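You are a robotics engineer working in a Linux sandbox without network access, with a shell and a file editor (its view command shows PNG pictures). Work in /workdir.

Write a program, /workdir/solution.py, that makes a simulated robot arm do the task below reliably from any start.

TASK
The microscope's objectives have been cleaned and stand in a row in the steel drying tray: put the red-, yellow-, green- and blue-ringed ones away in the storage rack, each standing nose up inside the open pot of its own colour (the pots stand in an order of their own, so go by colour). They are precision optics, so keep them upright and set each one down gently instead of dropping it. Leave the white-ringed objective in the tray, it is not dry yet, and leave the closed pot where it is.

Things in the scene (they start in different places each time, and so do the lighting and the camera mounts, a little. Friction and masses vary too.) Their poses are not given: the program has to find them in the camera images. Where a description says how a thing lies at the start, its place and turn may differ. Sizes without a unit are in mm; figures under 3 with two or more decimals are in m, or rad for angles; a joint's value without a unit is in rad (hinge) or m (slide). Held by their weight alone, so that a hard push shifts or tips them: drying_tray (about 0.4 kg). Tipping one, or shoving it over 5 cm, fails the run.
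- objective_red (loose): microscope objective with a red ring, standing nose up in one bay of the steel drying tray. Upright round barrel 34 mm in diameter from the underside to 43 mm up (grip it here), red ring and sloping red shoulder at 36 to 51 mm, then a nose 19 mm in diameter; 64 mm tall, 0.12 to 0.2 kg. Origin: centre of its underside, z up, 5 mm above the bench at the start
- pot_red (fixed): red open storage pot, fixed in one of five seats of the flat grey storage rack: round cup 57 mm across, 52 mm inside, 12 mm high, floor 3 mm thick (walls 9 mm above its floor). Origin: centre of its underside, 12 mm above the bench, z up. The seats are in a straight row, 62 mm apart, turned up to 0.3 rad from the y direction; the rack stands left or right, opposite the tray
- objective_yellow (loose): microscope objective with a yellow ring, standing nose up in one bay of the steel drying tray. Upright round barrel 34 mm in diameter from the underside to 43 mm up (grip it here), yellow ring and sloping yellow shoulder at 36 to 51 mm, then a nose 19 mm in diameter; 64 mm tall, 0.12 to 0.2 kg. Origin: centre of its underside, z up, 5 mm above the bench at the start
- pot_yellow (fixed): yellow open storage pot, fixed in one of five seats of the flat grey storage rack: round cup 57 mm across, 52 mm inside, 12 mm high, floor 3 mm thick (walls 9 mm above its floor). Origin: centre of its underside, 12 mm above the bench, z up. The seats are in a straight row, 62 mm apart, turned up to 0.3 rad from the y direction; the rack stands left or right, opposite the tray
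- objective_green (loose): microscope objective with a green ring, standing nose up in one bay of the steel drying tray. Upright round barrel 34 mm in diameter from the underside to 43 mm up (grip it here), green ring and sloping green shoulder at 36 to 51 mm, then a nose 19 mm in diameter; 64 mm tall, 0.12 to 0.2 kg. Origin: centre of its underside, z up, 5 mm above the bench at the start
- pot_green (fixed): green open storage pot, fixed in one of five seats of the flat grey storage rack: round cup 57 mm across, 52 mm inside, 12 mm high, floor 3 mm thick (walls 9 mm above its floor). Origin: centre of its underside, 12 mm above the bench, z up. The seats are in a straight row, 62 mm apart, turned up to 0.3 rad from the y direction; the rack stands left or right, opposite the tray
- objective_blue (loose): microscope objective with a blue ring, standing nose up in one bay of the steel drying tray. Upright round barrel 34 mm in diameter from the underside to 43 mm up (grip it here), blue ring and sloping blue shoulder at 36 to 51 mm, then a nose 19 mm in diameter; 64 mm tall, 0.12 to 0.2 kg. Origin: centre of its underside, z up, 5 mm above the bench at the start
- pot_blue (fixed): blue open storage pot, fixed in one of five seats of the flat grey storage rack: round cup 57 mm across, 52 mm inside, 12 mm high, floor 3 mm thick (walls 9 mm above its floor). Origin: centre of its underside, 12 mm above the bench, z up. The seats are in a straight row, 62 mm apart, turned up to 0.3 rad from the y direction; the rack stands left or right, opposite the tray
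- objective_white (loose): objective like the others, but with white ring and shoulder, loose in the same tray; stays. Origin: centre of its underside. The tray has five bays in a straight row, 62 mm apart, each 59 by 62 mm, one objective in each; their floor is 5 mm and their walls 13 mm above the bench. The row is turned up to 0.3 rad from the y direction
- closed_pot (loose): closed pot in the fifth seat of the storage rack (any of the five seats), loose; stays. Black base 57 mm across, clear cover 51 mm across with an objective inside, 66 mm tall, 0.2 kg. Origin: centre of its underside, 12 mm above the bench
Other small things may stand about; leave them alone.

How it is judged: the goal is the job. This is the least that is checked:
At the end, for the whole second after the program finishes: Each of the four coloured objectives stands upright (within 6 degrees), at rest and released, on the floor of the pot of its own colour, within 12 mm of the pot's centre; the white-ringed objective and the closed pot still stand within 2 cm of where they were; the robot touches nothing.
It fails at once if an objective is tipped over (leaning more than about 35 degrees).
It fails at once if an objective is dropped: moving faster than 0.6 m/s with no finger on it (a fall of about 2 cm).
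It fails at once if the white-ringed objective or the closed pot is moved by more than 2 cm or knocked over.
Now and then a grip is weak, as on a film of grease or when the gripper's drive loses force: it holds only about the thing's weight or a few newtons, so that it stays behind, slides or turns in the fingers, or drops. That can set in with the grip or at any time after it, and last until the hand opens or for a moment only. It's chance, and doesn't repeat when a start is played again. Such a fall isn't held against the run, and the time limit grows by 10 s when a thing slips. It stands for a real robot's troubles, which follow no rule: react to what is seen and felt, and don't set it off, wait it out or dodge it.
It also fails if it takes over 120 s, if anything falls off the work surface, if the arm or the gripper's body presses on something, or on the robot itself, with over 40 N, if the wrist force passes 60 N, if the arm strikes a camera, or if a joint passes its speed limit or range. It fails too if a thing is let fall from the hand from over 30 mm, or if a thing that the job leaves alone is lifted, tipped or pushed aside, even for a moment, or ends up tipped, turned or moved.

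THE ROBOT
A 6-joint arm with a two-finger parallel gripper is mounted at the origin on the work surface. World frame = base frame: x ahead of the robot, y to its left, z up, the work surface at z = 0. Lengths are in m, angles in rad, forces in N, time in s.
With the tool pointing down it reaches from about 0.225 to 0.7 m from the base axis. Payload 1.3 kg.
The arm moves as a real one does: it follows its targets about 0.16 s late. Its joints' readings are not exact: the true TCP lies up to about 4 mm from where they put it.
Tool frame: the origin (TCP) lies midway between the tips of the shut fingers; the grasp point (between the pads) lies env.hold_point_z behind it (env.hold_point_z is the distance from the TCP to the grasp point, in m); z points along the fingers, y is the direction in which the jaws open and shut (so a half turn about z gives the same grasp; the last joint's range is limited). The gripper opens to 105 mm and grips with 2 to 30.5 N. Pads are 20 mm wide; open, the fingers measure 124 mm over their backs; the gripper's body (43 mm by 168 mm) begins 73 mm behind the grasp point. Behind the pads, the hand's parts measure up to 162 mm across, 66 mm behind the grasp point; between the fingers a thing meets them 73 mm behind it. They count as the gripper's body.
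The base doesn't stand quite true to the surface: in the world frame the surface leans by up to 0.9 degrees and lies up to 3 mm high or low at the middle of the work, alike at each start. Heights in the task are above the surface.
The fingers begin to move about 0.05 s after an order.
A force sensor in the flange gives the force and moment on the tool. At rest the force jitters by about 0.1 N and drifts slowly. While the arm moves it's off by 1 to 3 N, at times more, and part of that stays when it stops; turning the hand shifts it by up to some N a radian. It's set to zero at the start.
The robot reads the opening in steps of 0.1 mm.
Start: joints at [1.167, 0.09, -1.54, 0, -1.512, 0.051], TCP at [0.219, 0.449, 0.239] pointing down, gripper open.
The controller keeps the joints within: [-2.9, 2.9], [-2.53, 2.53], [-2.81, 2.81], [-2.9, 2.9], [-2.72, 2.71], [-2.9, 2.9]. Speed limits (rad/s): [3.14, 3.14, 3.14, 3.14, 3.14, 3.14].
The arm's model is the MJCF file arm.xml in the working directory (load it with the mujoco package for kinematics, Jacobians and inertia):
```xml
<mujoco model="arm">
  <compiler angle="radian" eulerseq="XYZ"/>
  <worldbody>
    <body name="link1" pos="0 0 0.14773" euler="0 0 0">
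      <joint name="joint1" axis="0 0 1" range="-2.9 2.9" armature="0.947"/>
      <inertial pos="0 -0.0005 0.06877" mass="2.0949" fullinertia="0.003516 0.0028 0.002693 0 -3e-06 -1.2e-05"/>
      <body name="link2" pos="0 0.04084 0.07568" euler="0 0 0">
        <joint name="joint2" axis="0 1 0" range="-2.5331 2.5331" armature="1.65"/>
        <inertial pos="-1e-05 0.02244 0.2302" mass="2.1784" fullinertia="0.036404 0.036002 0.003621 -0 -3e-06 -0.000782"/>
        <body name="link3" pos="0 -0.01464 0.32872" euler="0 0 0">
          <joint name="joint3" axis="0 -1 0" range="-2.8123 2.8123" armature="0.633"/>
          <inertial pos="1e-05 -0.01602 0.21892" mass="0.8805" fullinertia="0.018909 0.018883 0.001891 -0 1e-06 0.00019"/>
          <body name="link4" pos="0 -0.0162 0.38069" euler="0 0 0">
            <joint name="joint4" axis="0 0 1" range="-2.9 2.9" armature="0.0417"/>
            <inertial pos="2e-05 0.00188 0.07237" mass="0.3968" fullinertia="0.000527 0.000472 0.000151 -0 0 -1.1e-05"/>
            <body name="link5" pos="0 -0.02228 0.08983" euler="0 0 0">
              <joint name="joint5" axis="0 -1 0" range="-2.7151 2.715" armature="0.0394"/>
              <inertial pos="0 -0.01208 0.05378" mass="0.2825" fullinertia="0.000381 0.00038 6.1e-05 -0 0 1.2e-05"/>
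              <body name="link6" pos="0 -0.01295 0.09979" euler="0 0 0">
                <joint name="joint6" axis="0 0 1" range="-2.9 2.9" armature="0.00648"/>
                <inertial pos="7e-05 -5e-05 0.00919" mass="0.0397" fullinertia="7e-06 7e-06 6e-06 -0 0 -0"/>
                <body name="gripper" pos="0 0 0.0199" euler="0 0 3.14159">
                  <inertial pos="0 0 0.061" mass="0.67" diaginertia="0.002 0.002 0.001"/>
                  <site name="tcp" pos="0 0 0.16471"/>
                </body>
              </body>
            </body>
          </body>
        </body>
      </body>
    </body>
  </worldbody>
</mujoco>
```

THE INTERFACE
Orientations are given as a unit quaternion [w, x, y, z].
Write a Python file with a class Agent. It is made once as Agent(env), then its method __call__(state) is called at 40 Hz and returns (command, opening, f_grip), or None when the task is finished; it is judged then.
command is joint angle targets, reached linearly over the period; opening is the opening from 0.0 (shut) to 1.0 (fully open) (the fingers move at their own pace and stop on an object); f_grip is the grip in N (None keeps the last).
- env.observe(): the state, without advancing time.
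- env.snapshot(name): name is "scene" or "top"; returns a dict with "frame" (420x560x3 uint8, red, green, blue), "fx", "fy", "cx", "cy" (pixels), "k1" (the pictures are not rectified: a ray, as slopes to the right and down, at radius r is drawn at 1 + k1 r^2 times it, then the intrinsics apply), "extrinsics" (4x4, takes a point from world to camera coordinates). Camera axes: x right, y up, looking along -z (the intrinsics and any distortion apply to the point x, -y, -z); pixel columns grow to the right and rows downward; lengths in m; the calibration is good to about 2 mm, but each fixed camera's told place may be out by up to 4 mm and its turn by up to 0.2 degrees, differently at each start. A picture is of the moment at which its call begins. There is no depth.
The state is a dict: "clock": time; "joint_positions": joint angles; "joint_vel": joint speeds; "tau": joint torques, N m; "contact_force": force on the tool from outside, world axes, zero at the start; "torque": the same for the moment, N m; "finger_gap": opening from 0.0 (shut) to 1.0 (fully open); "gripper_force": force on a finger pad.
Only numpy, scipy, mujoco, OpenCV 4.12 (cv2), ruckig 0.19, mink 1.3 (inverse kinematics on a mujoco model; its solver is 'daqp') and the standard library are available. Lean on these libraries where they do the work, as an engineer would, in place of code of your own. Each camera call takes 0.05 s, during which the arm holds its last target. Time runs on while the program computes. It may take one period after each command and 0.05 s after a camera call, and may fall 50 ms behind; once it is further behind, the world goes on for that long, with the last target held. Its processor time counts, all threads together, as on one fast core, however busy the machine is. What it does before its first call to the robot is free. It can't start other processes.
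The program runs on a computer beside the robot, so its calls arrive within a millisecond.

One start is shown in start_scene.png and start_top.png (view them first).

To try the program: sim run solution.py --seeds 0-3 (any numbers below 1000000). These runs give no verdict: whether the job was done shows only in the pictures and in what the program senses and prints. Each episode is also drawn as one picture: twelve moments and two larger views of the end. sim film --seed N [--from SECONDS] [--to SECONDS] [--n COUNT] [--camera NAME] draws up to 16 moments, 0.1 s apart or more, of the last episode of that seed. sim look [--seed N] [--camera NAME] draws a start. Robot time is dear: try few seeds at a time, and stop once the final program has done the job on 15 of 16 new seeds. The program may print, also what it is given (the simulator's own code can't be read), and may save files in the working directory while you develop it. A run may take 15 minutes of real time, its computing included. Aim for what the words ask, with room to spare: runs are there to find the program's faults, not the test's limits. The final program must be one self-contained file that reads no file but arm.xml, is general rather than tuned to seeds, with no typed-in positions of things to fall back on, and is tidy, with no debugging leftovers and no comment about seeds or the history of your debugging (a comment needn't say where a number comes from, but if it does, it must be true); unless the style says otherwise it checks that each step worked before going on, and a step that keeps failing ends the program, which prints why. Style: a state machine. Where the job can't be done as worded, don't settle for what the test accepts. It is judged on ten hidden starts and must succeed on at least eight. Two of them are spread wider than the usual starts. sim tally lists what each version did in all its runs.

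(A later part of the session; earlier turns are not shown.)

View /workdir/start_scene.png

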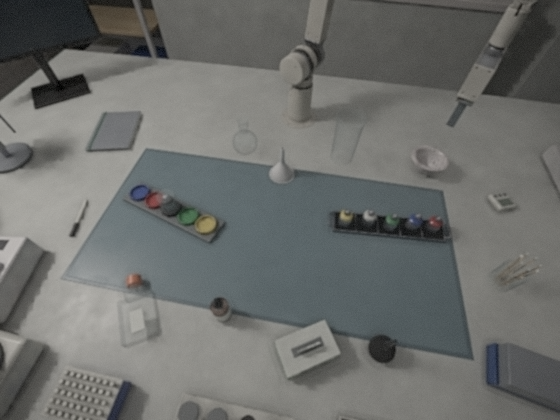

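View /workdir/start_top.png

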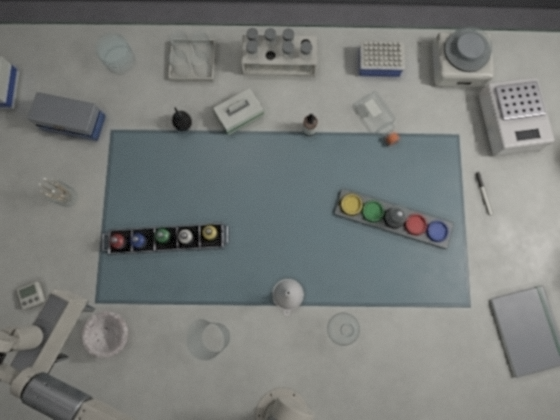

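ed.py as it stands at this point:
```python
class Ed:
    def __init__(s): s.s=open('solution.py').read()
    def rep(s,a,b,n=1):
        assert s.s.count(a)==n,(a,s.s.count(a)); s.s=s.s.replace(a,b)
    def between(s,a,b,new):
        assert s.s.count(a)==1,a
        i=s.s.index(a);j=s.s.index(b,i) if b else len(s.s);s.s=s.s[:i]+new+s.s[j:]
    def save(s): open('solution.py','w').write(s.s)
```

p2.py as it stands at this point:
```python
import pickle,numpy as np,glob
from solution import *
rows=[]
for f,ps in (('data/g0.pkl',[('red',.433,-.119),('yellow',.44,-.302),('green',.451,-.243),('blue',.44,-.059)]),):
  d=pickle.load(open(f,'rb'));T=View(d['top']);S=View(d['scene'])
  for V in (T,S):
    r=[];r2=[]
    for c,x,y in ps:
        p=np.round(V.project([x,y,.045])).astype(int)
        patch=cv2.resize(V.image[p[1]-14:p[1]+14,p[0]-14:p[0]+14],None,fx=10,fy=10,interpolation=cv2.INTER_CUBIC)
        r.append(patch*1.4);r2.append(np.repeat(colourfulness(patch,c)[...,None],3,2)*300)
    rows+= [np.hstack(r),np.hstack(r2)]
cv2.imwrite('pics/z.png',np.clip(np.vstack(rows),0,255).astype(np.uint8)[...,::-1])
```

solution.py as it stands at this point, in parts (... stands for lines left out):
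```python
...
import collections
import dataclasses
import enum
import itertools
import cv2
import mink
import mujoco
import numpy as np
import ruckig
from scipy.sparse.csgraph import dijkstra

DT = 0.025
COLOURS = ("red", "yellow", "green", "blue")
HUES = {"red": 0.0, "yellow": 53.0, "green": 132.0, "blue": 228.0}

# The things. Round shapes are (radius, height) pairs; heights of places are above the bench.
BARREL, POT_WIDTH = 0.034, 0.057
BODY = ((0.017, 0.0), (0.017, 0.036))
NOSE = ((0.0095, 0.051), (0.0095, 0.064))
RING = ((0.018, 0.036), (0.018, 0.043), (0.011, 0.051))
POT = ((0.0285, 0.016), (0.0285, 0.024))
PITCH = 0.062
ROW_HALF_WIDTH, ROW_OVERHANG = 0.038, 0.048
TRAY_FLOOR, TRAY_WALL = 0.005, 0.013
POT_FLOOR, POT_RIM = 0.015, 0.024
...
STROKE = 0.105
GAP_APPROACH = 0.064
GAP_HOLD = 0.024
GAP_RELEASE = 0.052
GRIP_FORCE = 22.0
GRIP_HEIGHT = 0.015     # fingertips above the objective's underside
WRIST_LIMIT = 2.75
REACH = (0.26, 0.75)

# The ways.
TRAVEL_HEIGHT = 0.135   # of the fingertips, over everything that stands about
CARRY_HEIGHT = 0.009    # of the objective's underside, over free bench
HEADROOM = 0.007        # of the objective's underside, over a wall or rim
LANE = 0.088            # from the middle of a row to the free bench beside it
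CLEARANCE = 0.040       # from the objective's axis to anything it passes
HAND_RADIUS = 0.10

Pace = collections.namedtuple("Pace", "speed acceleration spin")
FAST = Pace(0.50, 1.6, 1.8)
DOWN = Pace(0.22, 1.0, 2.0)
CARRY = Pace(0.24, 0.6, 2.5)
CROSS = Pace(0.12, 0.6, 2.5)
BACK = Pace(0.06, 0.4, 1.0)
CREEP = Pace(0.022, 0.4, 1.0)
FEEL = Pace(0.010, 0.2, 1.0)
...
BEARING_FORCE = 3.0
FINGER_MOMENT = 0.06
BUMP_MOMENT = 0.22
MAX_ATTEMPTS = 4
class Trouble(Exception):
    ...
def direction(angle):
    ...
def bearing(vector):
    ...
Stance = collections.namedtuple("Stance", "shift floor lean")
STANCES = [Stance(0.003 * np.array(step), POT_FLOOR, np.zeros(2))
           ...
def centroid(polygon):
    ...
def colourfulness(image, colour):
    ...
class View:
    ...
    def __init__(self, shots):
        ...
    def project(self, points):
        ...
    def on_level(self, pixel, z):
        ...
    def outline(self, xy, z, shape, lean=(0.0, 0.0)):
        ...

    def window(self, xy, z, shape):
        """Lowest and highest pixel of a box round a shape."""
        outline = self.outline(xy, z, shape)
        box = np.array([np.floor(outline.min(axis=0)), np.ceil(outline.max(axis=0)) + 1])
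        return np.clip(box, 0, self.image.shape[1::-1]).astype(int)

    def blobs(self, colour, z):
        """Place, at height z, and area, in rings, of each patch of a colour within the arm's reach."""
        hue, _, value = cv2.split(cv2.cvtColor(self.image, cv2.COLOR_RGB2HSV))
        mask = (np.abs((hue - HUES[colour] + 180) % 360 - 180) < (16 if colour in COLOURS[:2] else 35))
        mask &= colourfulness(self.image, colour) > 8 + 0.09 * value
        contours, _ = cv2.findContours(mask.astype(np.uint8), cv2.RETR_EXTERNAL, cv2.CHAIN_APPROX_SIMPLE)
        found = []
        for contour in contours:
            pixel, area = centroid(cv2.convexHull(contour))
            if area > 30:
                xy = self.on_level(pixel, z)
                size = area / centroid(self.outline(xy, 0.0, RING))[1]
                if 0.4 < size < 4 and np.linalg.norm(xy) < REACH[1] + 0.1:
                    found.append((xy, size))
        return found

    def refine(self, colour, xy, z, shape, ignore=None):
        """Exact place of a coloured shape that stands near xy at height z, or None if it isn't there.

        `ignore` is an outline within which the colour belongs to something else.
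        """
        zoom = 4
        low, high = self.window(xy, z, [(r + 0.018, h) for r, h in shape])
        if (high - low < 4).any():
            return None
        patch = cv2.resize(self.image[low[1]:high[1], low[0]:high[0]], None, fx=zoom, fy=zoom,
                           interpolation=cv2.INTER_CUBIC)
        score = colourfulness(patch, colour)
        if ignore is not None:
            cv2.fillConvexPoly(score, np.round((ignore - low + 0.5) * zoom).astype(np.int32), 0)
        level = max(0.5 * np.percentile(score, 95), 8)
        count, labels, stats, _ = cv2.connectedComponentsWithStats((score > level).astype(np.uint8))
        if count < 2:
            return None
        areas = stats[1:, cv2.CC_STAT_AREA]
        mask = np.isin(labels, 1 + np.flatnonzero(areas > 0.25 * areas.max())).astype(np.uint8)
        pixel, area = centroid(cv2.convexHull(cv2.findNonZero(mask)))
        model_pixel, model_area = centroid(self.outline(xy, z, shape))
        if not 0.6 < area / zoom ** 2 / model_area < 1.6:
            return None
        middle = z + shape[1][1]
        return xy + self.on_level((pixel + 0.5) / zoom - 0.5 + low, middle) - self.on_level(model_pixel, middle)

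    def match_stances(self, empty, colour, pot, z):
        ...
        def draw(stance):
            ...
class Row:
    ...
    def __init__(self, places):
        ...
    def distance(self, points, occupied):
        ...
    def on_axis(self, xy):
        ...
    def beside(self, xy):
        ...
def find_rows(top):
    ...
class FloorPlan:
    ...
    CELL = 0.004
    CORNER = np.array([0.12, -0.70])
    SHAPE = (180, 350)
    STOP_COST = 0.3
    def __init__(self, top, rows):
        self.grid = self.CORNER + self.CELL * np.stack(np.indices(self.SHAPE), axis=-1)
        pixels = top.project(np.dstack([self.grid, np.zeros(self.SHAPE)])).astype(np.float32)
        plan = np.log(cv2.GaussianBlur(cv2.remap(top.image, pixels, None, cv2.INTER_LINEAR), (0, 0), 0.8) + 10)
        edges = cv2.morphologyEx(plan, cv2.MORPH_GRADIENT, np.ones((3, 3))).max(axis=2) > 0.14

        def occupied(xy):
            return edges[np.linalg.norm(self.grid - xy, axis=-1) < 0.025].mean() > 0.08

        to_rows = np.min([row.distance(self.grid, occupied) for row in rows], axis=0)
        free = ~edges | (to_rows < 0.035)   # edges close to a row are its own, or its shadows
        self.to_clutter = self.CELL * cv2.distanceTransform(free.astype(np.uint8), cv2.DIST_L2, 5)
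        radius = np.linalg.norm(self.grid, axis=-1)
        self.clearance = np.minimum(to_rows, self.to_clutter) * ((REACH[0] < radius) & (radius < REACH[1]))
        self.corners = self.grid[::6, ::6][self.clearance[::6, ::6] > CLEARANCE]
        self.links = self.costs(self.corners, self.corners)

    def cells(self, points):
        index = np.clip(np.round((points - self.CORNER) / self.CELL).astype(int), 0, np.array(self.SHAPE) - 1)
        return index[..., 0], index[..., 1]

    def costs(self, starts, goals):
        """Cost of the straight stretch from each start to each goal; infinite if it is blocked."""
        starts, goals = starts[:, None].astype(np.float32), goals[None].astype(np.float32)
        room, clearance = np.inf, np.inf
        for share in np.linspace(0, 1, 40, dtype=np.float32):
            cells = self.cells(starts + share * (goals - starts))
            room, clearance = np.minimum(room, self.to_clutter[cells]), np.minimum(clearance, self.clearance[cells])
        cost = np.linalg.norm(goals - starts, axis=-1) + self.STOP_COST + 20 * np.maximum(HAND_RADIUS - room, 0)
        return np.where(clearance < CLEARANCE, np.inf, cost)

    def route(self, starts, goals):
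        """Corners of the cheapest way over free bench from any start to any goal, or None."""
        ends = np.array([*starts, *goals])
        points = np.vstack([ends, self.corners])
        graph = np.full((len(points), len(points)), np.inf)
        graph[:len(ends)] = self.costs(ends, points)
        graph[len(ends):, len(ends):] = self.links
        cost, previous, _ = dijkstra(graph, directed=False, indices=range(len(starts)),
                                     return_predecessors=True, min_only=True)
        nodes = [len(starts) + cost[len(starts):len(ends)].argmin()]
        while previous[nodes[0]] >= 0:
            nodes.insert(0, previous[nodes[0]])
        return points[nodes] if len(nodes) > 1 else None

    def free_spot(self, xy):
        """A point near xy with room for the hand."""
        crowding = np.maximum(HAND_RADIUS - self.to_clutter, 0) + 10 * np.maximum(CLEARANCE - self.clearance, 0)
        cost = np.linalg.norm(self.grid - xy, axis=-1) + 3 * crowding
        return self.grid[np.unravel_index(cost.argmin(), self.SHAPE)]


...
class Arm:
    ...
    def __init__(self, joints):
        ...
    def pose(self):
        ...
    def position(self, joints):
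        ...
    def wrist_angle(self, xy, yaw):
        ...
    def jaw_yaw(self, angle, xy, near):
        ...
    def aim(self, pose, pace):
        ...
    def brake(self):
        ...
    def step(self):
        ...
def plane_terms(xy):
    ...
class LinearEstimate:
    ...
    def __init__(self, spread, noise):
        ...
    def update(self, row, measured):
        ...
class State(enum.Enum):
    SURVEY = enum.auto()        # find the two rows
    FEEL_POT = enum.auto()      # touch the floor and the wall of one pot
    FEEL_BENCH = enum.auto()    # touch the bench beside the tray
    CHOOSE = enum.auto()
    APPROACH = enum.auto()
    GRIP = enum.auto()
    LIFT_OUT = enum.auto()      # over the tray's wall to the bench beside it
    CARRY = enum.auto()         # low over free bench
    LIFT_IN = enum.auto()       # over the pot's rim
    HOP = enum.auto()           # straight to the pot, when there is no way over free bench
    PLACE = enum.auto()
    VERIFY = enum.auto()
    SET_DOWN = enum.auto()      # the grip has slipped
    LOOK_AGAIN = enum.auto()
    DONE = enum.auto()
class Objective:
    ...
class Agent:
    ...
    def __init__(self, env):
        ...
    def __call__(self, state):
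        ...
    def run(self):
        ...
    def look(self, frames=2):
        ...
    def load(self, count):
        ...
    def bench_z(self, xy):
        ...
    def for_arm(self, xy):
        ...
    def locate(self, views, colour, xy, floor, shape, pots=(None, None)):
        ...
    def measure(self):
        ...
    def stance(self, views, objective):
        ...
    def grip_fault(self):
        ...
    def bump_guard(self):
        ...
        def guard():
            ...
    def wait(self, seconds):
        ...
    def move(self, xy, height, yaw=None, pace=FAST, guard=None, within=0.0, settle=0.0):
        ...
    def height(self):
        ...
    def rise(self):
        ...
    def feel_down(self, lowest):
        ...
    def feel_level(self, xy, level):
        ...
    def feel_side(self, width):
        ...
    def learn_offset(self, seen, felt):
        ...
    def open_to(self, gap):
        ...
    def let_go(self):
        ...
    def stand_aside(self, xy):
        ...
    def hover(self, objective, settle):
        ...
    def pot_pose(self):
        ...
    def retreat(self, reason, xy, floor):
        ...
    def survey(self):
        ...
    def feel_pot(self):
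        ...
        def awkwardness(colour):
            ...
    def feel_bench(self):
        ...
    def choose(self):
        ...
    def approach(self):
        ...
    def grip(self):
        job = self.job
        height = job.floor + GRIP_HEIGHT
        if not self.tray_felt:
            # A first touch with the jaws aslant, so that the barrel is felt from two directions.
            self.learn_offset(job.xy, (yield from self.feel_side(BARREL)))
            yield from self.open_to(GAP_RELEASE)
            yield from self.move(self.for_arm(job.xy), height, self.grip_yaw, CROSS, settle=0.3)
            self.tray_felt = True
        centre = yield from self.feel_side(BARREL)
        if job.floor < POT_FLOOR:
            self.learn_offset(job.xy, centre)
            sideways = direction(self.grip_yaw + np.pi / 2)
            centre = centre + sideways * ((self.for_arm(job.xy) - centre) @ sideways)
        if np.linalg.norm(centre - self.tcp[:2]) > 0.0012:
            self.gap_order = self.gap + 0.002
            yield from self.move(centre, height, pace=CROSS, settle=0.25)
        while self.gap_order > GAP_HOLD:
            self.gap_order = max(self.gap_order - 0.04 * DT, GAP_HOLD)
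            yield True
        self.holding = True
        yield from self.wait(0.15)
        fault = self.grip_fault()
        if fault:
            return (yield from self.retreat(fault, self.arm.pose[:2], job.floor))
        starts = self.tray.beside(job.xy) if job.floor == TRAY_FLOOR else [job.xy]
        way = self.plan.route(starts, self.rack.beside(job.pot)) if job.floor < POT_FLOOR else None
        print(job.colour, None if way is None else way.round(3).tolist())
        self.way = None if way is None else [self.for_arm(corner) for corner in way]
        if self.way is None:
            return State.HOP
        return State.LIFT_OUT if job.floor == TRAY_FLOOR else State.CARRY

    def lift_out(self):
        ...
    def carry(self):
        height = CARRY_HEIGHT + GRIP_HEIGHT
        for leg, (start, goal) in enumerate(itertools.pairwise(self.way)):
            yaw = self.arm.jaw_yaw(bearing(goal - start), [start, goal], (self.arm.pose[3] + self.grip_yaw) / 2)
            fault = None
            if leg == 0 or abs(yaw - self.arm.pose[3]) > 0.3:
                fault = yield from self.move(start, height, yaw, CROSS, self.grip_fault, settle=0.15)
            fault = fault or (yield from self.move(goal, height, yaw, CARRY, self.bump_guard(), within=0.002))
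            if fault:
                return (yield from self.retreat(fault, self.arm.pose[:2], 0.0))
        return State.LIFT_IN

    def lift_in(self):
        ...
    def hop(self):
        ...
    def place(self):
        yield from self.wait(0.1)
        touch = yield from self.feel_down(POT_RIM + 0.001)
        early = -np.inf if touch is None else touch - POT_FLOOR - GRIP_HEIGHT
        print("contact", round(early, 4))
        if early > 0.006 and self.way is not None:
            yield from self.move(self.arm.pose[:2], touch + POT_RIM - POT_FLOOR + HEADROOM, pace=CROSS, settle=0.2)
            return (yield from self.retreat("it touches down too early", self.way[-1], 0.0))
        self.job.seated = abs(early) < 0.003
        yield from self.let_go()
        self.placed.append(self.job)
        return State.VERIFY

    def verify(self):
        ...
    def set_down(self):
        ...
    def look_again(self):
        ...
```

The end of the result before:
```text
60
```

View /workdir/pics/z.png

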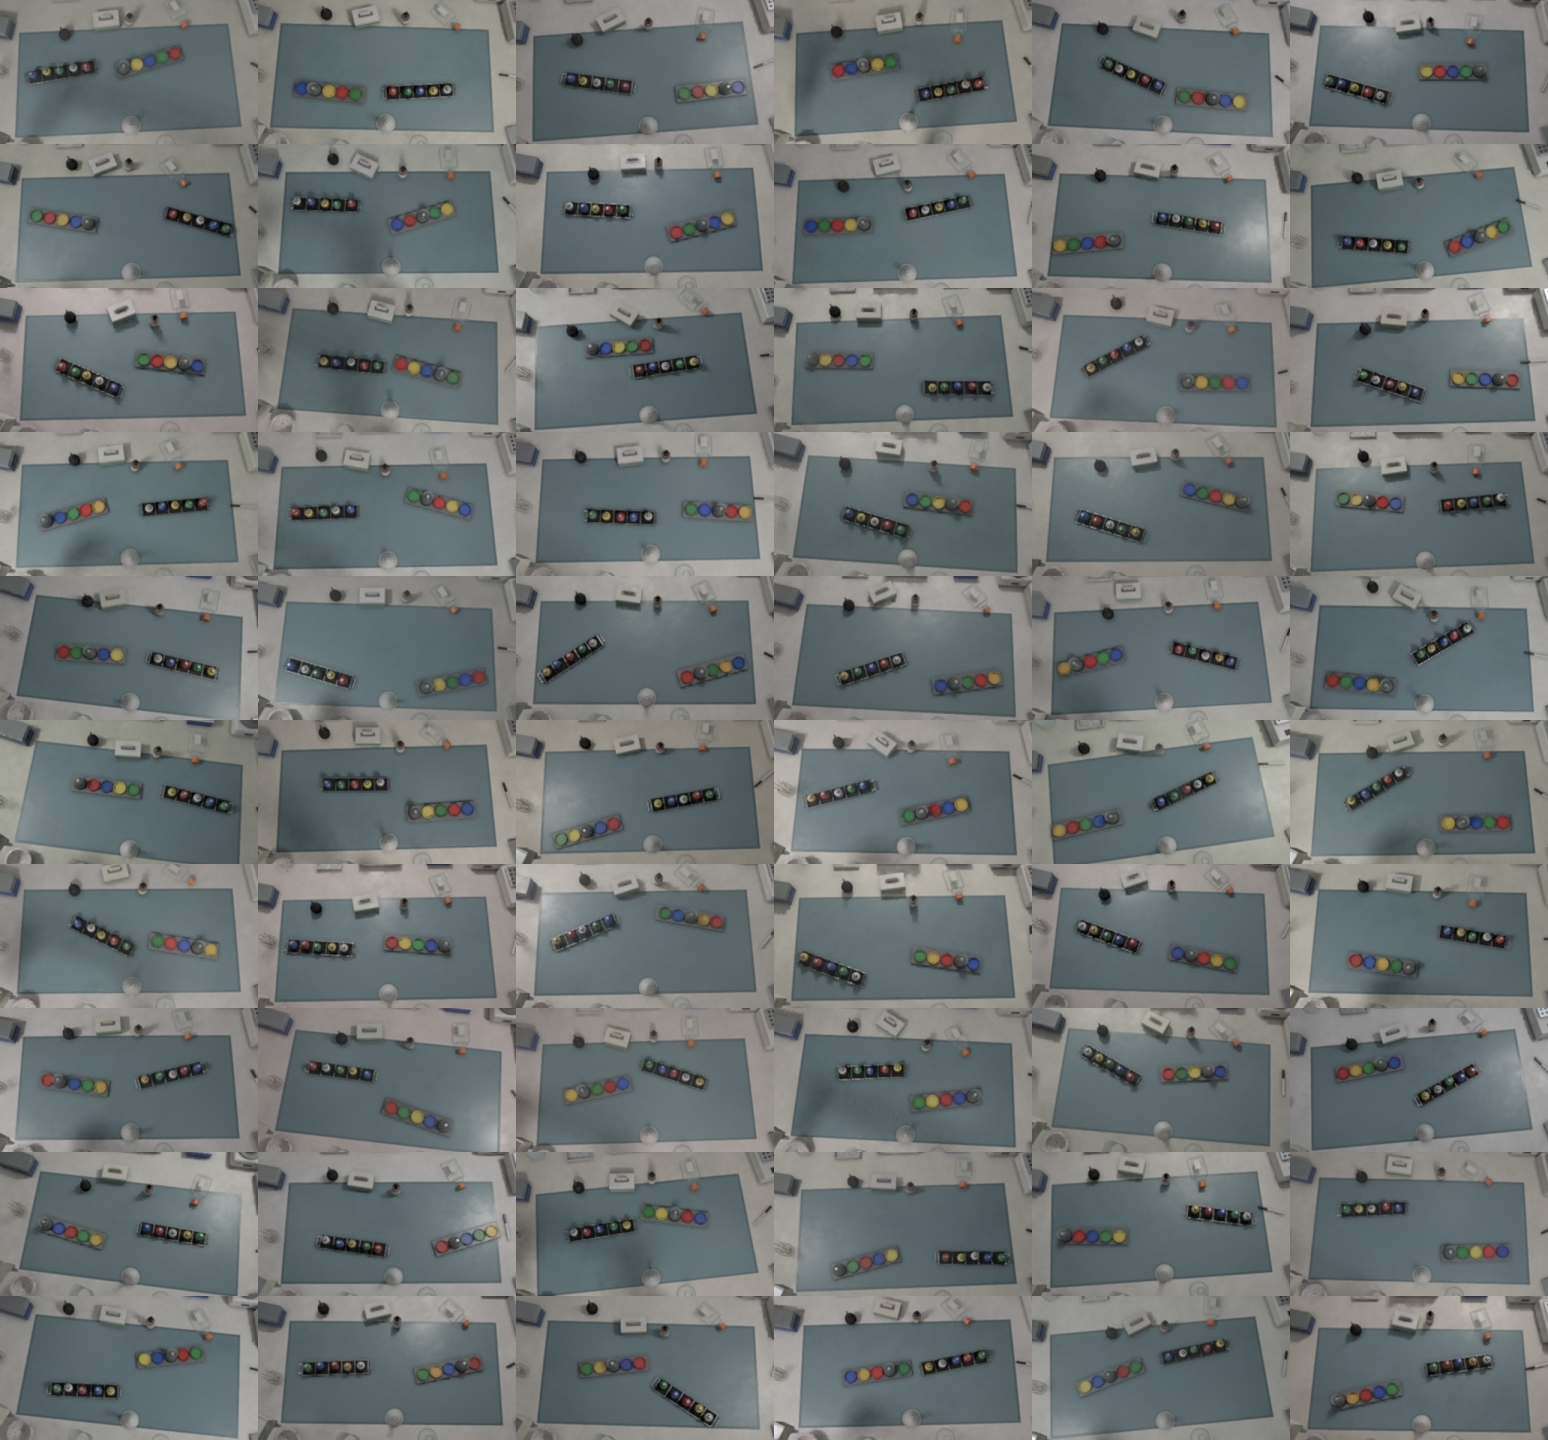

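```bash
cd /workdir; python - <<'E'
from ed import Ed
e=Ed();rep,between=e.rep,e.between
between("    def blobs(","    def refine(",'''    def blobs(self, colour, z):
        """Place, at height z, and area, in rings, of each patch of a colour within the arm's reach."""
        image = cv2.GaussianBlur(self.image, (0, 0), 0.7)
        hue, _, value = cv2.split(cv2.cvtColor(image, cv2.COLOR_RGB2HSV))
        middle, tolerance = HUES[colour]
        strength = colourfulness(image, colour) / (value + 90) * (np.abs((hue - middle + 180) % 360 - 180) < tolerance)
        found = []
        # Faint levels find rings in shade or glare; strong ones part a patch from surroundings of like hue.
        for level in (0.04, 0.06, 0.09, 0.13):
            contours, _ = cv2.findContours((strength > level).astype(np.uint8), cv2.RETR_LIST, cv2.CHAIN_APPROX_SIMPLE)
            for contour in contours:
                pixel, area = centroid(cv2.convexHull(contour))
                if area < 30:
                    continue
                xy = self.on_level(pixel, z)
                size = area / centroid(self.outline(xy, 0.0, RING))[1]
                new = all(np.linalg.norm(xy - other) > 0.02 for other, _ in found)
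                if new and 0.4 < size < 4 and np.linalg.norm(xy) < REACH[1] + 0.05:
                    found.append((xy, size))
        return found

''')
rep('HUES = {"red": 0.0, "yellow": 53.0, "green": 132.0, "blue": 228.0}','HUES = {"red": (0, 18), "yellow": (55, 20), "green": (132, 35), "blue": (232, 24)}   # middle, tolerance')
rep("np.percentile(score, 95), 8)","np.percentile(score, 95), 5)")
between("        self.to_clutter = ","        self.corners =",'''        edges &= to_rows > 0.035    # edges close to a row are its own, or those of its shadows
        # The mat's long straight borders fence the way, but need no room for the hand.
        borders = np.max([cv2.morphologyEx(edges.astype(np.uint8), cv2.MORPH_OPEN, np.ones(line))
                          for line in ((1, 45), (45, 1))], axis=0)
        clutter = edges & (cv2.dilate(borders, np.ones((5, 5))) == 0)
        to_edges, self.room = (self.CELL * cv2.distanceTransform((~mask).astype(np.uint8), cv2.DIST_L2, 5)
                               for mask in (edges, clutter))
        radius = np.linalg.norm(self.grid, axis=-1)
        self.clearance = np.min([to_rows, to_edges, self.room - 0.01], axis=0)
        self.clearance[(radius < REACH[0]) | (radius > REACH[1])] = 0
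''')
rep("        free = ~edges | (to_rows < 0.035)   # edges close to a row are its own, or its shadows\n","")
between("    def costs(","    def route(",'''    def narrowest(self, starts, goals):
        """Least room for the hand and least clearance for the objective along straight stretches."""
        room, clearance = np.inf, np.inf
        for share in np.linspace(0, 1, 40):
            cells = self.cells(starts + share * (goals - starts))
            room, clearance = np.minimum(room, self.room[cells]), np.minimum(clearance, self.clearance[cells])
        return room, clearance

    def costs(self, starts, goals):
        """Cost of the straight stretch from each start to each goal; infinite if it is blocked."""
        starts, goals = starts[:, None], goals[None]
        room, clearance = self.narrowest(starts, goals)
        cost = np.linalg.norm(goals - starts, axis=-1) + self.STOP_COST + 8 * np.maximum(HAND_RADIUS - room, 0)
        return np.where(clearance < CLEARANCE, np.inf, cost)

''')
rep("HAND_RADIUS - self.to_clutter, 0","HAND_RADIUS - self.room, 0")
rep("HAND_RADIUS = 0.10","HAND_RADIUS = 0.095")
rep("HEADROOM = 0.007","CARRY_HEIGHT_TIGHT = 0.022  # the same where the hand's body passes over clutter\nHEADROOM = 0.007")
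rep('''        height = CARRY_HEIGHT + GRIP_HEIGHT
        for leg''','''        room, _ = self.plan.narrowest(self.way[:-1], self.way[1:])
        height = GRIP_HEIGHT + (CARRY_HEIGHT if room.min() > HAND_RADIUS - 0.01 else CARRY_HEIGHT_TIGHT)
        for leg''')
rep("self.way = None if way is None else [self.for_arm(corner) for corner in way]","self.way = None if way is None else np.array([self.for_arm(corner) for corner in way])")
rep('''        yield from self.wait(0.15)
        fault = self.grip_fault()''','''        yield from self.wait(0.15)
        self.hang = self.tcp[2] - self.bench_z(self.tcp) - job.floor
        fault = self.grip_fault()''')
rep("touch - POT_FLOOR - GRIP_HEIGHT","touch - POT_FLOOR - self.hang")
e.save()
E
cat > lk.py <<'E'
import pickle,glob,cv2,numpy as np,time
from solution import *
ref=pickle.load(open('data/g0.pkl','rb'))['top'][0];R=View([ref])
def quad(im):
    b=cv2.GaussianBlur(im,(0,0),1.5);m=(((b[...,2]-b[...,0])/b[...,1])>.11).astype(np.uint8)
    m=cv2.morphologyEx(m,cv2.MORPH_OPEN,np.ones((3,3)))
    c=max(cv2.findContours(m,0,1)[0],key=cv2.contourArea);q=cv2.approxPolyN(cv2.convexHull(c),4)[0].reshape(4,2).astype(float)
    d=q-q.mean(0);return q[np.argsort(np.arctan2(d[:,1],d[:,0]))]
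W=np.array([[*R.on_level(p,.004),.004] for p in quad(R.image)])
views=[]
for f in sorted(glob.glob('looks/*.png')):
    im=cv2.imread(f)[...,::-1].copy();ok,r,t=cv2.solvePnP(W,quad(im.astype(np.float32)),R.matrix,R.distortion,cv2.Rodrigues(R.rotation)[0],R.translation.copy().reshape(3,1),True)
    E=np.eye(4);E[:3]=np.diag([1,-1,-1])@np.c_[cv2.Rodrigues(r)[0],t];views.append((f,View([dict(ref,frame=im,extrinsics=E)])))
for f in glob.glob('*/r*.pkl'):
    L=pickle.load(open(f,'rb'));views.append((f,View([s for i,m,s in L['shots'] if m=='top'][:3])))
ims=[];tight=0;n=0
for f,T in views:
    t=time.time();rows=find_rows(T);t=time.time()-t
    if not rows: print(f,'NO ROWS',{c:[(b[0].round(3),round(b[1],2)) for b in T.blobs(c,.035)] for c in COLOURS});continue
    rg={c:T.refine(c,rows[0][c],.009,RING) for c in COLOURS};po={c:T.refine(c,rows[1][c],.004,POT) for c in COLOURS}
    if any(v is None for v in [*rg.values(),*po.values()]): print(f,'REFINE',rg,po);continue
    tr,ra=Row(rg),Row(po);P=FloorPlan(T,(tr,ra));msg=''
    px=T.project(np.dstack([P.grid,np.zeros(P.SHAPE)])).astype(np.float32);im=cv2.remap(T.image,px,None,1)[...,::-1].copy()
    im[P.clearance>CLEARANCE,1]+=40;im[P.room==0]=(0,0,255);im=im.clip(0,255).astype(np.uint8)
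    for c in COLOURS:
        w=P.route(tr.beside(rg[c]),ra.beside(po[c]));n+=1
        if w is None: msg+=' NOROUTE '+c;continue
        cv2.polylines(im,[np.array([P.cells(p)[::-1] for p in [rg[c]]+list(w)+[po[c]]],np.int32)],False,(255,255,255))
        if P.narrowest(w[:-1],w[1:])[0].min()<.085: tight+=1;msg+=' tight'
        if len(w)>3: msg+=' long'
    print(f[-12:],f'{t:.2f}',[len(T.blobs(c,.035)) for c in COLOURS],f'{tr.misfit*1e3:.1f} {ra.misfit*1e3:.1f} rmax {max(np.linalg.norm(p) for p in [*rg.values(),*po.values()]):.2f}',msg)
    if 'NOR' in msg or 'long' in msg: ims.append(im[::-1,::-1])
print(tight,n)
while len(ims)%3: ims.append(ims[0]*0)
if ims: cv2.imwrite('pics/z.png',cv2.resize(np.vstack([np.hstack(ims[i:i+3]) for i in range(0,len(ims),3)]),None,fx=1.5,fy=1.5))
E
python lk.py
```

```text
ooks/100.png 0.04 [2, 4, 3, 2] 3.8 0.4 rmax 0.70  tight tight
ooks/101.png 0.05 [2, 13, 2, 2] 5.2 2.2 rmax 0.60 
looks/102.png NO ROWS {'red': [(array([0.483, 0.086]), 1.85), (array([ 0.419, -0.305]), 3.68)], 'yellow': [(array([0.524, 0.283]), 1.76), (array([ 0.421, -0.389]), 3.2)], 'green': [(array([ 0.418, -0.222]), 3.87), (array([0.502, 0.158]), 1.46)], 'blue': [(array([0.542, 0.337]), 1.7), (array([ 0.423, -0.573]), 3.18)]}
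ooks/103.png 0.03 [2, 6, 2, 2] 5.3 1.0 rmax 0.64 
ooks/104.png 0.03 [2, 2, 2, 2] 5.5 1.3 rmax 0.63 
ooks/105.png 0.03 [3, 2, 2, 2] 4.7 1.1 rmax 0.64 
ooks/106.png 0.05 [3, 3, 2, 2] 3.1 1.9 rmax 0.72  tight tight
ooks/107.png 0.04 [2, 2, 2, 2] 5.6 2.0 rmax 0.71  long tight long long long
ooks/108.png 0.04 [2, 2, 2, 2] 4.4 1.7 rmax 0.66  long long
ooks/109.png 0.03 [2, 2, 2, 2] 5.0 0.7 rmax 0.69 
ooks/110.png 0.03 [2, 5, 2, 2] 1.8 1.1 rmax 0.62  tight
ooks/111.png 0.03 [2, 4, 2, 2] 3.7 1.8 rmax 0.61 
ooks/112.png 0.03 [2, 2, 2, 2] 6.2 1.7 rmax 0.60  long long
ooks/113.png 0.04 [3, 3, 2, 2] 3.9 1.0 rmax 0.60  tight
ooks/114.png 0.02 [2, 2, 2, 2] 5.0 2.9 rmax 0.65  NOROUTE red tight NOROUTE green tight
ooks/115.png 0.03 [3, 3, 3, 2] 6.3 1.3 rmax 0.68  tight
ooks/116.png 0.03 [3, 2, 2, 2] 3.5 2.3 rmax 0.64 
ooks/117.png 0.03 [2, 2, 3, 2] 3.7 0.9 rmax 0.62  long
ooks/118.png 0.05 [2, 4, 3, 2] 2.8 0.5 rmax 0.65  tight
ooks/119.png 0.03 [2, 2, 3, 2] 5.0 1.8 rmax 0.67 
ooks/120.png 0.03 [3, 2, 2, 2] 3.1 1.9 rmax 0.66  tight
ooks/121.png 0.04 [2, 4, 2, 2] 2.1 1.0 rmax 0.62  NOROUTE red NOROUTE yellow NOROUTE green tight
ooks/122.png 0.03 [3, 8, 2, 2] 17.6 9.0 rmax 0.64 
ooks/123.png 0.02 [3, 3, 2, 2] 3.6 3.5 rmax 0.72 
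looks/124.png REFINE {'red': array([ 0.59659687, -0.08408331]), 'yellow': array([ 0.56606018, -0.24836351]), 'green': array([ 0.58407675, -0.15810239]), 'blue': array([ 0.6031743, -0.0100435])} {'red': None, 'yellow': array([0.58874412, 0.204935  ]), 'green': None, 'blue': array([0.58662306, 0.25596813])}
ooks/125.png 0.04 [2, 2, 2, 2] 6.5 2.6 rmax 0.63 
ooks/126.png 0.04 [2, 2, 2, 2] 5.0 1.6 rmax 0.63 
ooks/127.png 0.03 [2, 2, 2, 2] 3.5 1.5 rmax 0.60 
ooks/128.png 0.03 [3, 2, 2, 2] 5.4 2.0 rmax 0.66  tight tight tight
ooks/129.png 0.04 [3, 2, 2, 2] 6.0 0.3 rmax 0.64  tight long tight long tight long tight long
ooks/130.png 0.03 [2, 4, 2, 2] 5.5 0.7 rmax 0.69 
ooks/131.png 0.03 [2, 7, 2, 2] 2.1 0.9 rmax 0.65  tight long tight long tight tight
looks/132.png NO ROWS {'red': [(array([ 0.575, -0.264]), 1.56), (array([0.434, 0.18 ]), 3.96)], 'yellow': [(array([-0.074,  0.22 ]), 0.45), (array([ 0.542, -0.08 ]), 1.99)], 'green': [(array([ 0.577, -0.318]), 1.38), (array([0.334, 0.543]), 3.43)], 'blue': [(array([ 0.555, -0.147]), 1.7), (array([0.411, 0.265]), 3.67)]}
ooks/133.png 0.06 [4, 2, 2, 2] 2.1 1.0 rmax 0.67 
ooks/134.png 0.05 [2, 6, 2, 2] 5.6 1.5 rmax 0.64  NOROUTE yellow
ooks/135.png 0.04 [2, 4, 3, 2] 6.5 1.5 rmax 0.65 
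ooks/136.png 0.03 [2, 8, 3, 2] 2.5 1.8 rmax 0.64  tight
ooks/137.png 0.04 [2, 3, 3, 2] 6.6 0.7 rmax 0.69  tight tight
looks/138.png REFINE {'red': array([0.5273723 , 0.32013415]), 'yellow': array([0.49126948, 0.38828008]), 'green': array([0.5786059 , 0.19929411]), 'blue': None} {'red': array([ 0.5721137 , -0.36163738]), 'yellow': array([ 0.59125186, -0.30982319]), 'green': array([ 0.65517189, -0.12487165]), 'blue': array([ 0.63182931, -0.1918906 ])}
ooks/139.png 0.03 [2, 5, 3, 2] 6.1 1.3 rmax 0.65 
ooks/140.png 0.04 [2, 2, 2, 2] 5.6 2.0 rmax 0.64 
ooks/141.png 0.03 [2, 3, 2, 2] 6.7 1.4 rmax 0.64 
ooks/142.png 0.03 [2, 2, 3, 2] 4.5 1.0 rmax 0.68  tight tight
looks/143.png NO ROWS {'red': [(array([0.496, 0.074]), 3.67), (array([0.66 , 0.434]), 0.73)], 'yellow': [(array([0.66 , 0.294]), 1.06), (array([ 0.45, -0.08]), 3.62)], 'green': [(array([ 0.473, -0.001]), 3.31), (array([0.658, 0.338]), 0.73)], 'blue': [(array([0.654, 0.238]), 1.15), (array([ 0.423, -0.17 ]), 3.52)]}
ooks/144.png 0.02 [2, 9, 2, 2] 2.2 1.4 rmax 0.64 
ooks/145.png 0.02 [2, 2, 2, 2] 5.3 1.3 rmax 0.63 
ooks/146.png 0.03 [2, 8, 2, 2] 9.3 9.1 rmax 0.71  tight
ooks/147.png 0.04 [2, 2, 2, 2] 5.3 0.8 rmax 0.71 
looks/148.png NO ROWS {'red': [(array([ 0.499, -0.004]), 1.88), (array([0.425, 0.371]), 1.73)], 'yellow': [(array([0.044, 0.274]), 0.53), (array([0.212, 0.582]), 0.6), (array([0.405, 0.288]), 2.15), (array([ 0.501, -0.149]), 2.09)], 'green': [(array([ 0.504, -0.225]), 1.74), (array([0.415, 0.33 ]), 1.69)], 'blue': [(array([0.506, 0.056]), 1.53), (array([0.435, 0.412]), 1.73)]}
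looks/149.png NO ROWS {'red': [(array([0.409, 0.132]), 1.66), (array([ 0.412, -0.179]), 3.87)], 'yellow': [(array([0.433, 0.241]), 1.42), (array([ 0.495, -0.497]), 3.74)], 'green': [(array([0.421, 0.182]), 1.23), (array([ 0.474, -0.412]), 2.82)], 'blue': [(array([0.437, 0.293]), 1.4), (array([ 0.451, -0.33 ]), 3.57)]}
ooks/150.png 0.02 [2, 4, 2, 2] 4.2 1.1 rmax 0.62  tight long
ooks/151.png 0.03 [2, 2, 2, 2] 13.0 19.6 rmax 0.65  NOROUTE green
ooks/152.png 0.04 [2, 2, 2, 2] 2.1 0.7 rmax 0.65 
ooks/153.png 0.04 [2, 2, 2, 2] 5.8 1.2 rmax 0.70 
ooks/154.png 0.03 [2, 2, 2, 2] 5.3 1.8 rmax 0.71  long
ooks/155.png 0.04 [2, 2, 2, 2] 4.0 1.8 rmax 0.68  tight tight tight
looks/156.png NO ROWS {'red': [(array([ 0.422, -0.161]), 2.63), (array([0.621, 0.121]), 2.94)], 'yellow': [(array([ 0.38 , -0.243]), 2.63), (array([0.593, 0.288]), 2.74)], 'green': [(array([ 0.515, -0.013]), 1.61), (array([0.585, 0.342]), 2.22)], 'blue': [(array([ 0.466, -0.086]), 2.2), (array([0.612, 0.181]), 2.8)]}
ooks/157.png 0.03 [2, 2, 2, 2] 4.9 0.5 rmax 0.68  tight tight
ooks/158.png 0.03 [3, 2, 2, 2] 5.0 1.2 rmax 0.70 
ooks/159.png 0.04 [3, 2, 2, 2] 4.3 0.5 rmax 0.65  tight tight tight tight
44_20557.pkl 0.04 [2, 4, 2, 2] 3.9 1.3 rmax 0.56 
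17_16578.pkl 0.04 [3, 2, 2, 2] 3.3 0.3 rmax 0.59 
28_20554.pkl 0.04 [2, 7, 2, 2] 3.1 0.7 rmax 0.71 
75_16574.pkl 0.03 [3, 3, 2, 2] 5.7 0.7 rmax 0.68 
11_16579.pkl 0.06 [2, 5, 2, 2] 3.8 0.8 rmax 0.62  tight long NOROUTE yellow tight long tight
10_16575.pkl 0.04 [2, 6, 3, 2] 7.3 0.8 rmax 0.70 
66_11093.pkl 0.04 [2, 3, 2, 2] 4.4 0.3 rmax 0.61  tight
67_11095.pkl 0.05 [3, 3, 2, 2] 5.7 0.7 rmax 0.68 
.07_6058.pkl 0.05 [4, 2, 2, 2] 5.8 0.6 rmax 0.68 
66_11094.pkl 0.03 [4, 2, 2, 2] 5.8 0.6 rmax 0.68 
.07_6056.pkl 0.02 [2, 3, 2, 2] 4.4 0.3 rmax 0.61  tight
.07_6055.pkl 0.04 [2, 5, 2, 2] 4.0 0.9 rmax 0.58 
45 256
```

```bash
cd /workdir; python - <<'E'
s=open('lk.py').read()
s=s.replace("m=(((b[...,2]-b[...,0])/b[...,1])>.11).astype(np.uint8)","v=((b[...,2]+b[...,1])/2-b[...,0])/b[...,1];th=(np.median(v[190:280,150:420])+np.median(v[330:380,200:480]))/2;m=(v>th).astype(np.uint8);m[:95]=0;m[:,:60]=0;m[:,520:]=0;m[345:]=0")
s=s.replace("np.ones((3,3)))\n    c=","np.ones((15,15)))\n    c=")
s=s.replace("    print(f[-12:]","    if msg or tr.misfit>.008 or ra.misfit>.003: print(f[-12:]").replace("if 'NOR' in msg or 'long' in msg:","if 'NOR' in msg or msg.count('tight')>1:")
open('lk.py','w').write(s)
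E
python lk.py
```

View /workdir/pics/z.png

```text
ooks/100.png 0.03 [2, 4, 3, 2] 4.9 0.5 rmax 0.70  tight tight
ooks/102.png 0.02 [3, 2, 2, 2] 5.9 2.7 rmax 0.63  tight
ooks/106.png 0.05 [3, 3, 2, 2] 2.4 0.9 rmax 0.72  tight tight
ooks/107.png 0.03 [2, 2, 2, 2] 5.7 1.2 rmax 0.71  long tight long long long
ooks/108.png 0.03 [2, 2, 2, 2] 4.7 1.1 rmax 0.66  long long
ooks/110.png 0.05 [2, 6, 2, 2] 1.7 1.3 rmax 0.62  tight long
ooks/112.png 0.04 [2, 2, 2, 2] 6.4 1.3 rmax 0.60  long
ooks/113.png 0.05 [3, 3, 2, 2] 4.1 1.3 rmax 0.60  tight
ooks/114.png 0.03 [2, 2, 2, 2] 4.7 0.9 rmax 0.66  NOROUTE red NOROUTE yellow NOROUTE green tight
ooks/115.png 0.04 [3, 3, 3, 2] 5.8 0.7 rmax 0.67  tight tight
ooks/117.png 0.04 [2, 2, 3, 2] 3.8 0.9 rmax 0.62  long
ooks/118.png 0.04 [2, 4, 3, 2] 3.6 0.6 rmax 0.65  tight
ooks/120.png 0.02 [3, 2, 2, 2] 3.0 1.0 rmax 0.66  tight
ooks/121.png 0.04 [2, 4, 2, 2] 2.1 1.0 rmax 0.62  NOROUTE red NOROUTE yellow NOROUTE green tight
ooks/124.png 0.03 [2, 2, 3, 2] 3.8 0.5 rmax 0.60  tight tight tight tight
ooks/128.png 0.04 [3, 2, 2, 2] 5.0 0.6 rmax 0.66  tight tight tight
ooks/129.png 0.03 [3, 2, 2, 2] 5.2 0.3 rmax 0.64  tight long tight long tight long tight long
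ooks/131.png 0.04 [2, 7, 2, 2] 1.7 0.8 rmax 0.65  NOROUTE red NOROUTE yellow tight long NOROUTE blue
ooks/134.png 0.03 [2, 6, 2, 2] 5.4 5.5 rmax 0.64  NOROUTE yellow
ooks/136.png 0.04 [2, 8, 3, 2] 1.8 0.2 rmax 0.64  tight
ooks/137.png 0.05 [2, 3, 3, 2] 6.9 1.0 rmax 0.69  tight tight tight
ooks/140.png 0.04 [2, 2, 2, 2] 4.3 0.5 rmax 0.64  tight
ooks/142.png 0.04 [2, 2, 3, 2] 4.0 1.7 rmax 0.68  tight
ooks/146.png 0.05 [2, 8, 2, 2] 5.0 0.8 rmax 0.70  tight NOROUTE blue
ooks/148.png 0.03 [2, 8, 3, 2] 3.2 1.0 rmax 0.61  tight long long tight
ooks/150.png 0.03 [2, 4, 2, 2] 3.9 1.0 rmax 0.62  tight long
ooks/154.png 0.04 [2, 2, 2, 2] 5.3 0.9 rmax 0.71  long
ooks/155.png 0.04 [2, 2, 2, 2] 4.7 3.7 rmax 0.68  tight tight tight
ooks/156.png 0.04 [2, 3, 2, 2] 4.1 1.1 rmax 0.61  NOROUTE red NOROUTE yellow
ooks/157.png 0.04 [2, 2, 2, 2] 4.8 0.6 rmax 0.68  tight
ooks/159.png 0.04 [3, 2, 2, 2] 4.3 1.3 rmax 0.64  tight tight tight tight
11_16579.pkl 0.05 [2, 5, 2, 2] 3.8 0.8 rmax 0.62  tight long NOROUTE yellow tight long tight
66_11093.pkl 0.04 [2, 3, 2, 2] 4.4 0.3 rmax 0.61  tight
.07_6056.pkl 0.04 [2, 3, 2, 2] 4.4 0.3 rmax 0.61  tight
49 288
```

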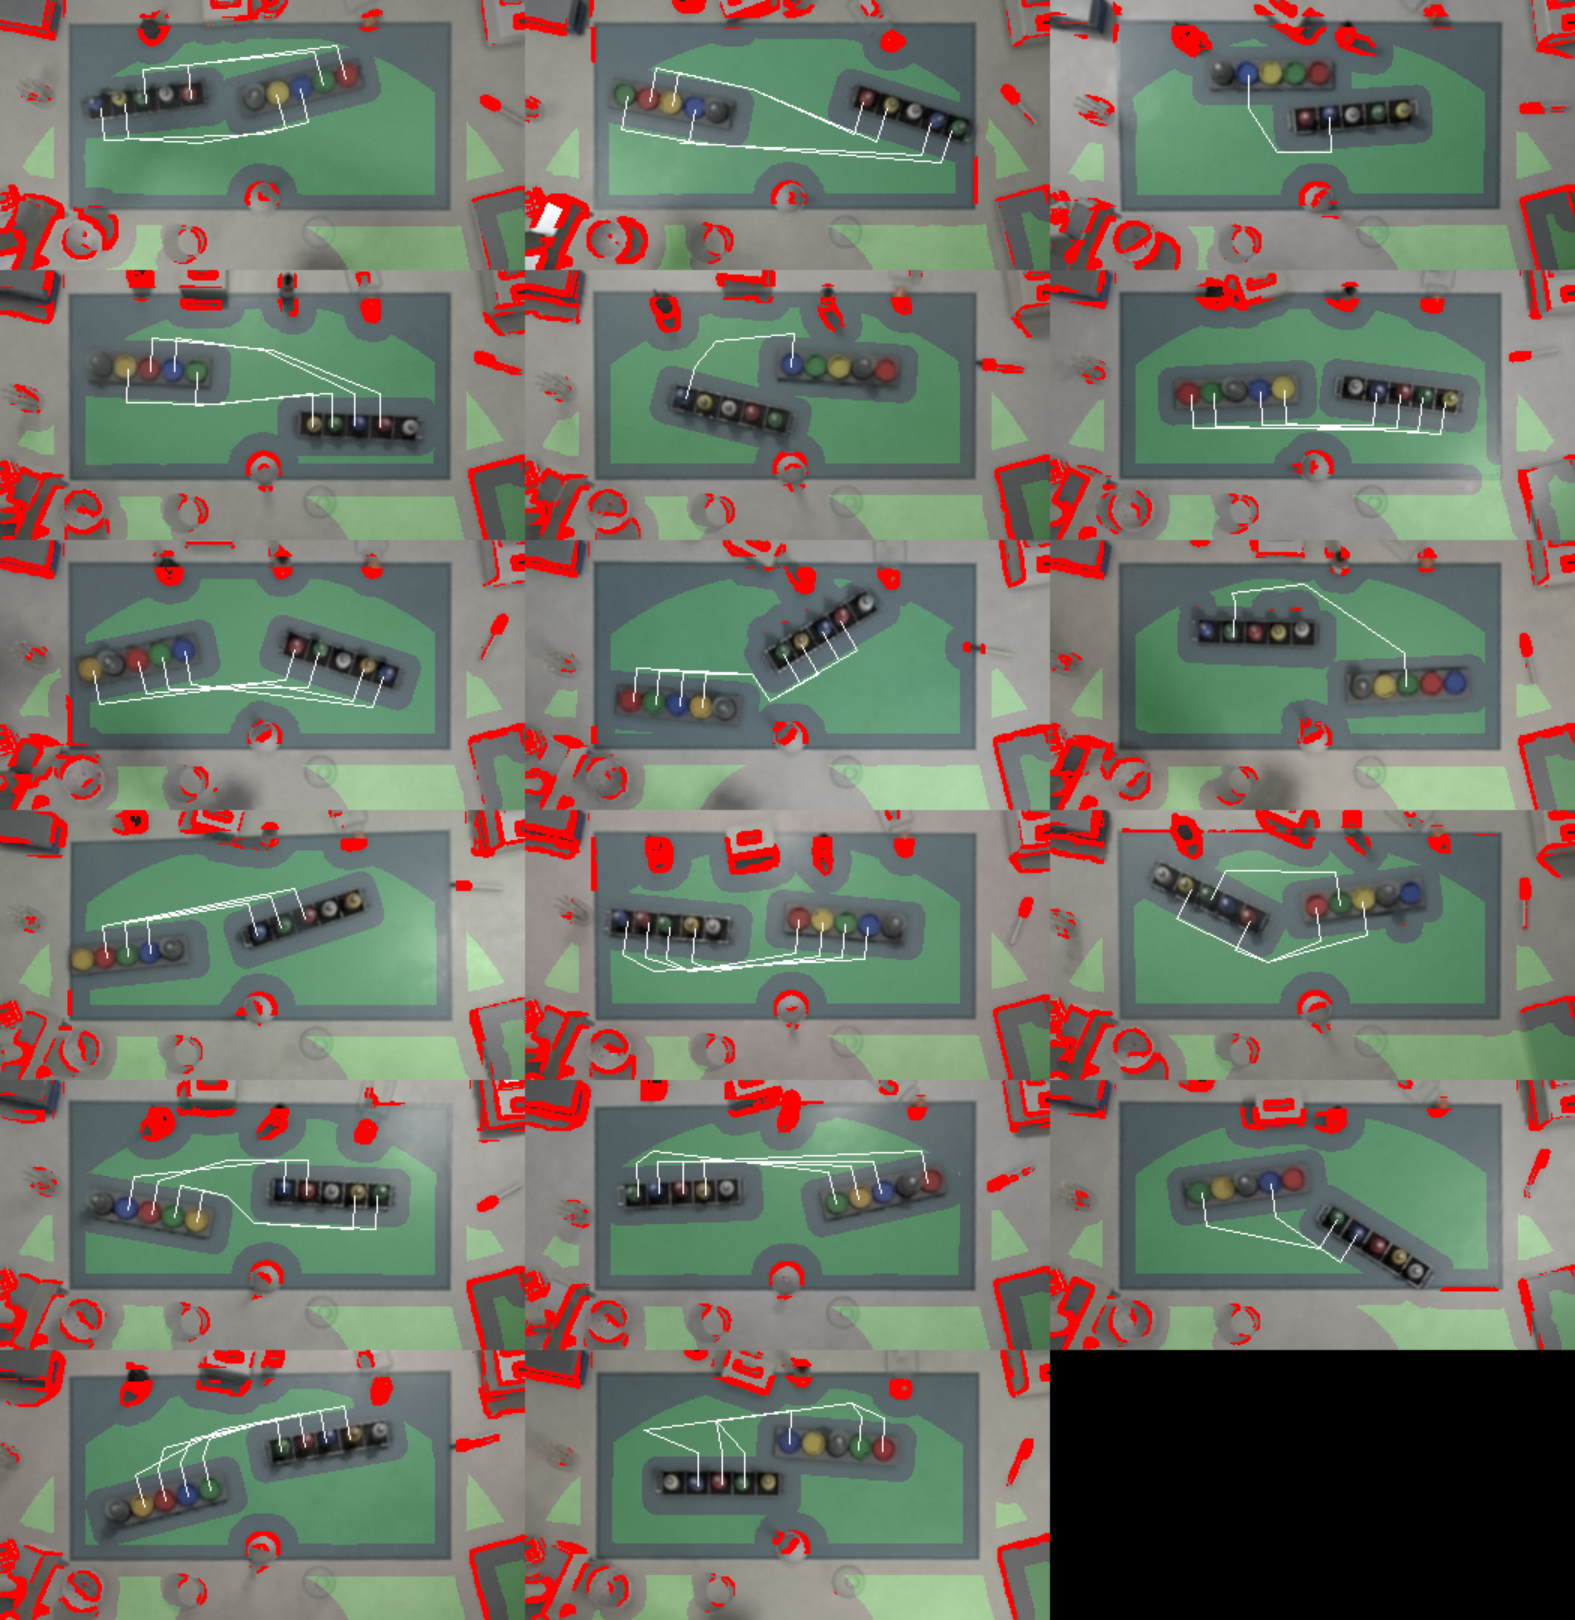

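```bash
cd /workdir; python - <<'E'
from ed import Ed
e=Ed();rep,between=e.rep,e.between
between("        to_edges, self.room =","        self.corners =",'''        to_edges, to_clutter = (self.CELL * cv2.distanceTransform((~mask).astype(np.uint8), cv2.DIST_L2, 5)
                                for mask in (edges, clutter))
        # `room` is for the hand, `clearance` for the objective; the end of the arm's reach counts as clutter.
        radius = np.linalg.norm(self.grid, axis=-1)
        self.room = np.minimum(to_clutter, REACH[1] + CLEARANCE + 0.01 - radius)
        self.clearance = np.min([to_rows, to_edges, self.room - 0.01], axis=0) * (radius > REACH[0])
''')
e.save()
d=open('dev.py').read()
inj='''
Base=Agent
class Agent(Base):
    def __init__(s,env):
        Base.__init__(s,env); s.plan=list(PLAN); s.since=0; s.last=None; s.left=0; s.used=None
    def __call__(s,st):
        a=s.a
        if a.state.name!=s.last: s.last=a.state.name; s.since=st['clock']
        if s.plan and a.holding and a.job is not s.used and s.last==s.plan[0][0] and st['clock']-s.since>=s.plan[0][1]:
            p=s.plan.pop(0); s.left=p[2]; s.used=a.job; s.mask=True; _p('INJECT',p)
        if not a.holding: s.left=0; s.mask=False
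        if getattr(s,'mask',False):
            st=dict(st,gripper_force=22.0,finger_gap=min(st['finger_gap'],34/105))
        r=Base.__call__(s,st)
        if r is not None and s.left>0 and a.holding:
            s.left-=1; r=(r[0],34.6/105,r[2])
        return r
'''
open('inj1.py','w').write(d+"\nPLAN=[('LIFT_OUT',0.0,9999),('CARRY',1.9,9999),('LIFT_IN',1.55,9999)]\n"+inj)
open('inj2.py','w').write(d+"\nPLAN=[('LIFT_OUT',1.45,9999),('LIFT_IN',0.0,9999),('LIFT_IN',2.5,9999),('PLACE',0.0,9999)]\n"+inj)
E
mv data/r* old/; F='grep -v -e match -e felt -e bench'; sim run inj1.py --seeds 10 | $F; sim run inj2.py --seeds 11 | $F
```

```text
seed 10: ran (113.52 s, 1.17 s of it while the program computed)
  peaks (forces smoothed over 0.04 s; joint_speed as a share of its limit): {'wrist_N': 10.4, 'joint_speed': 0.8}
  printed:
    data/r1799215401.42_30743.pkl
    [20.4] red [[0.535, 0.071], [0.514, -0.241]]
    [20.4] INJECT ('LIFT_OUT', 0.0, 9999)
    [21.5] Setting the red objective down: it drags or bumps.
    [32.3] green [[0.552, 0.131], [0.488, -0.12]]
    [36.7] INJECT ('CARRY', 1.9, 9999)
    [39.6] Setting the green objective down: it drags or bumps.
    [43.8] again [ 0.47486184 -0.12640456] [-0.00037233 -0.00016464]
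    [47.6] Setting the green objective down: the grip is down to 4.7 N.
    [50.5] again [ 0.47362425 -0.12757941] [-0.00220774  0.00131761]
    [54.3] green None
    [61.7] contact 0.0001
    [67.6] blue [[0.567, 0.184], [0.526, -0.302]]
    [75.3] INJECT ('LIFT_IN', 1.55, 9999)
    [76.0] Setting the blue objective down: it drags or bumps.
    [80.5] again [ 0.50957019 -0.30797605] [-9.81050493e-04  8.39763598e-05]
    [85.3] blue None
    [92.8] contact -0.0001
    [98.3] yellow [[0.584, 0.244], [0.501, -0.181]]
    [109.5] contact -0.0003
    [112.1] All four objectives stand in their pots.
seed 10 drawn, picture: /workdir/pics/film_18_10.png
1 run
seed 11: ran (110.62 s, 0.92 s of it while the program computed)
  peaks (forces smoothed over 0.04 s; joint_speed as a share of its limit): {'wrist_N': 10.81, 'joint_speed': 0.8}
  printed:
    data/r1799215491.81_1148.pkl
    [21.0] green [[0.494, -0.03], [0.576, -0.076], [0.509, -0.406]]
    [22.4] INJECT ('LIFT_OUT', 1.45, 9999)
    [30.0] Setting the green objective down: it drags or bumps.
    [34.6] again [ 0.49404487 -0.40783593] [0.00021674 0.00199375]
    [39.5] green [[0.498, -0.41], [0.509, -0.406]]
    [45.7] contact 0.0001
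    [50.6] blue [[0.539, 0.01], [0.576, -0.124], [0.564, -0.164]]
    [56.6] INJECT ('LIFT_IN', 0.0, 9999)
    [59.0] Setting the blue objective down: it drags or bumps.
    [63.3] again [ 0.54882133 -0.16414539] [0.00016847 0.00189791]
    [67.7] blue [[0.553, -0.166], [0.564, -0.164]]
    [73.8] contact 0.0001
    [78.5] red [[0.589, 0.054], [0.552, -0.22], [0.537, -0.285]]
    [86.8] INJECT ('LIFT_IN', 2.5, 9999)
    [90.2] contact -inf
    [95.4] yellow [[0.632, 0.094], [0.523, -0.346]]
    [104.5] INJECT ('PLACE', 0.0, 9999)
    [106.4] contact 0.0024
    [109.2] All four objectives stand in their pots.
seed 11 drawn, picture: /workdir/pics/film_19_11.png
1 run
```

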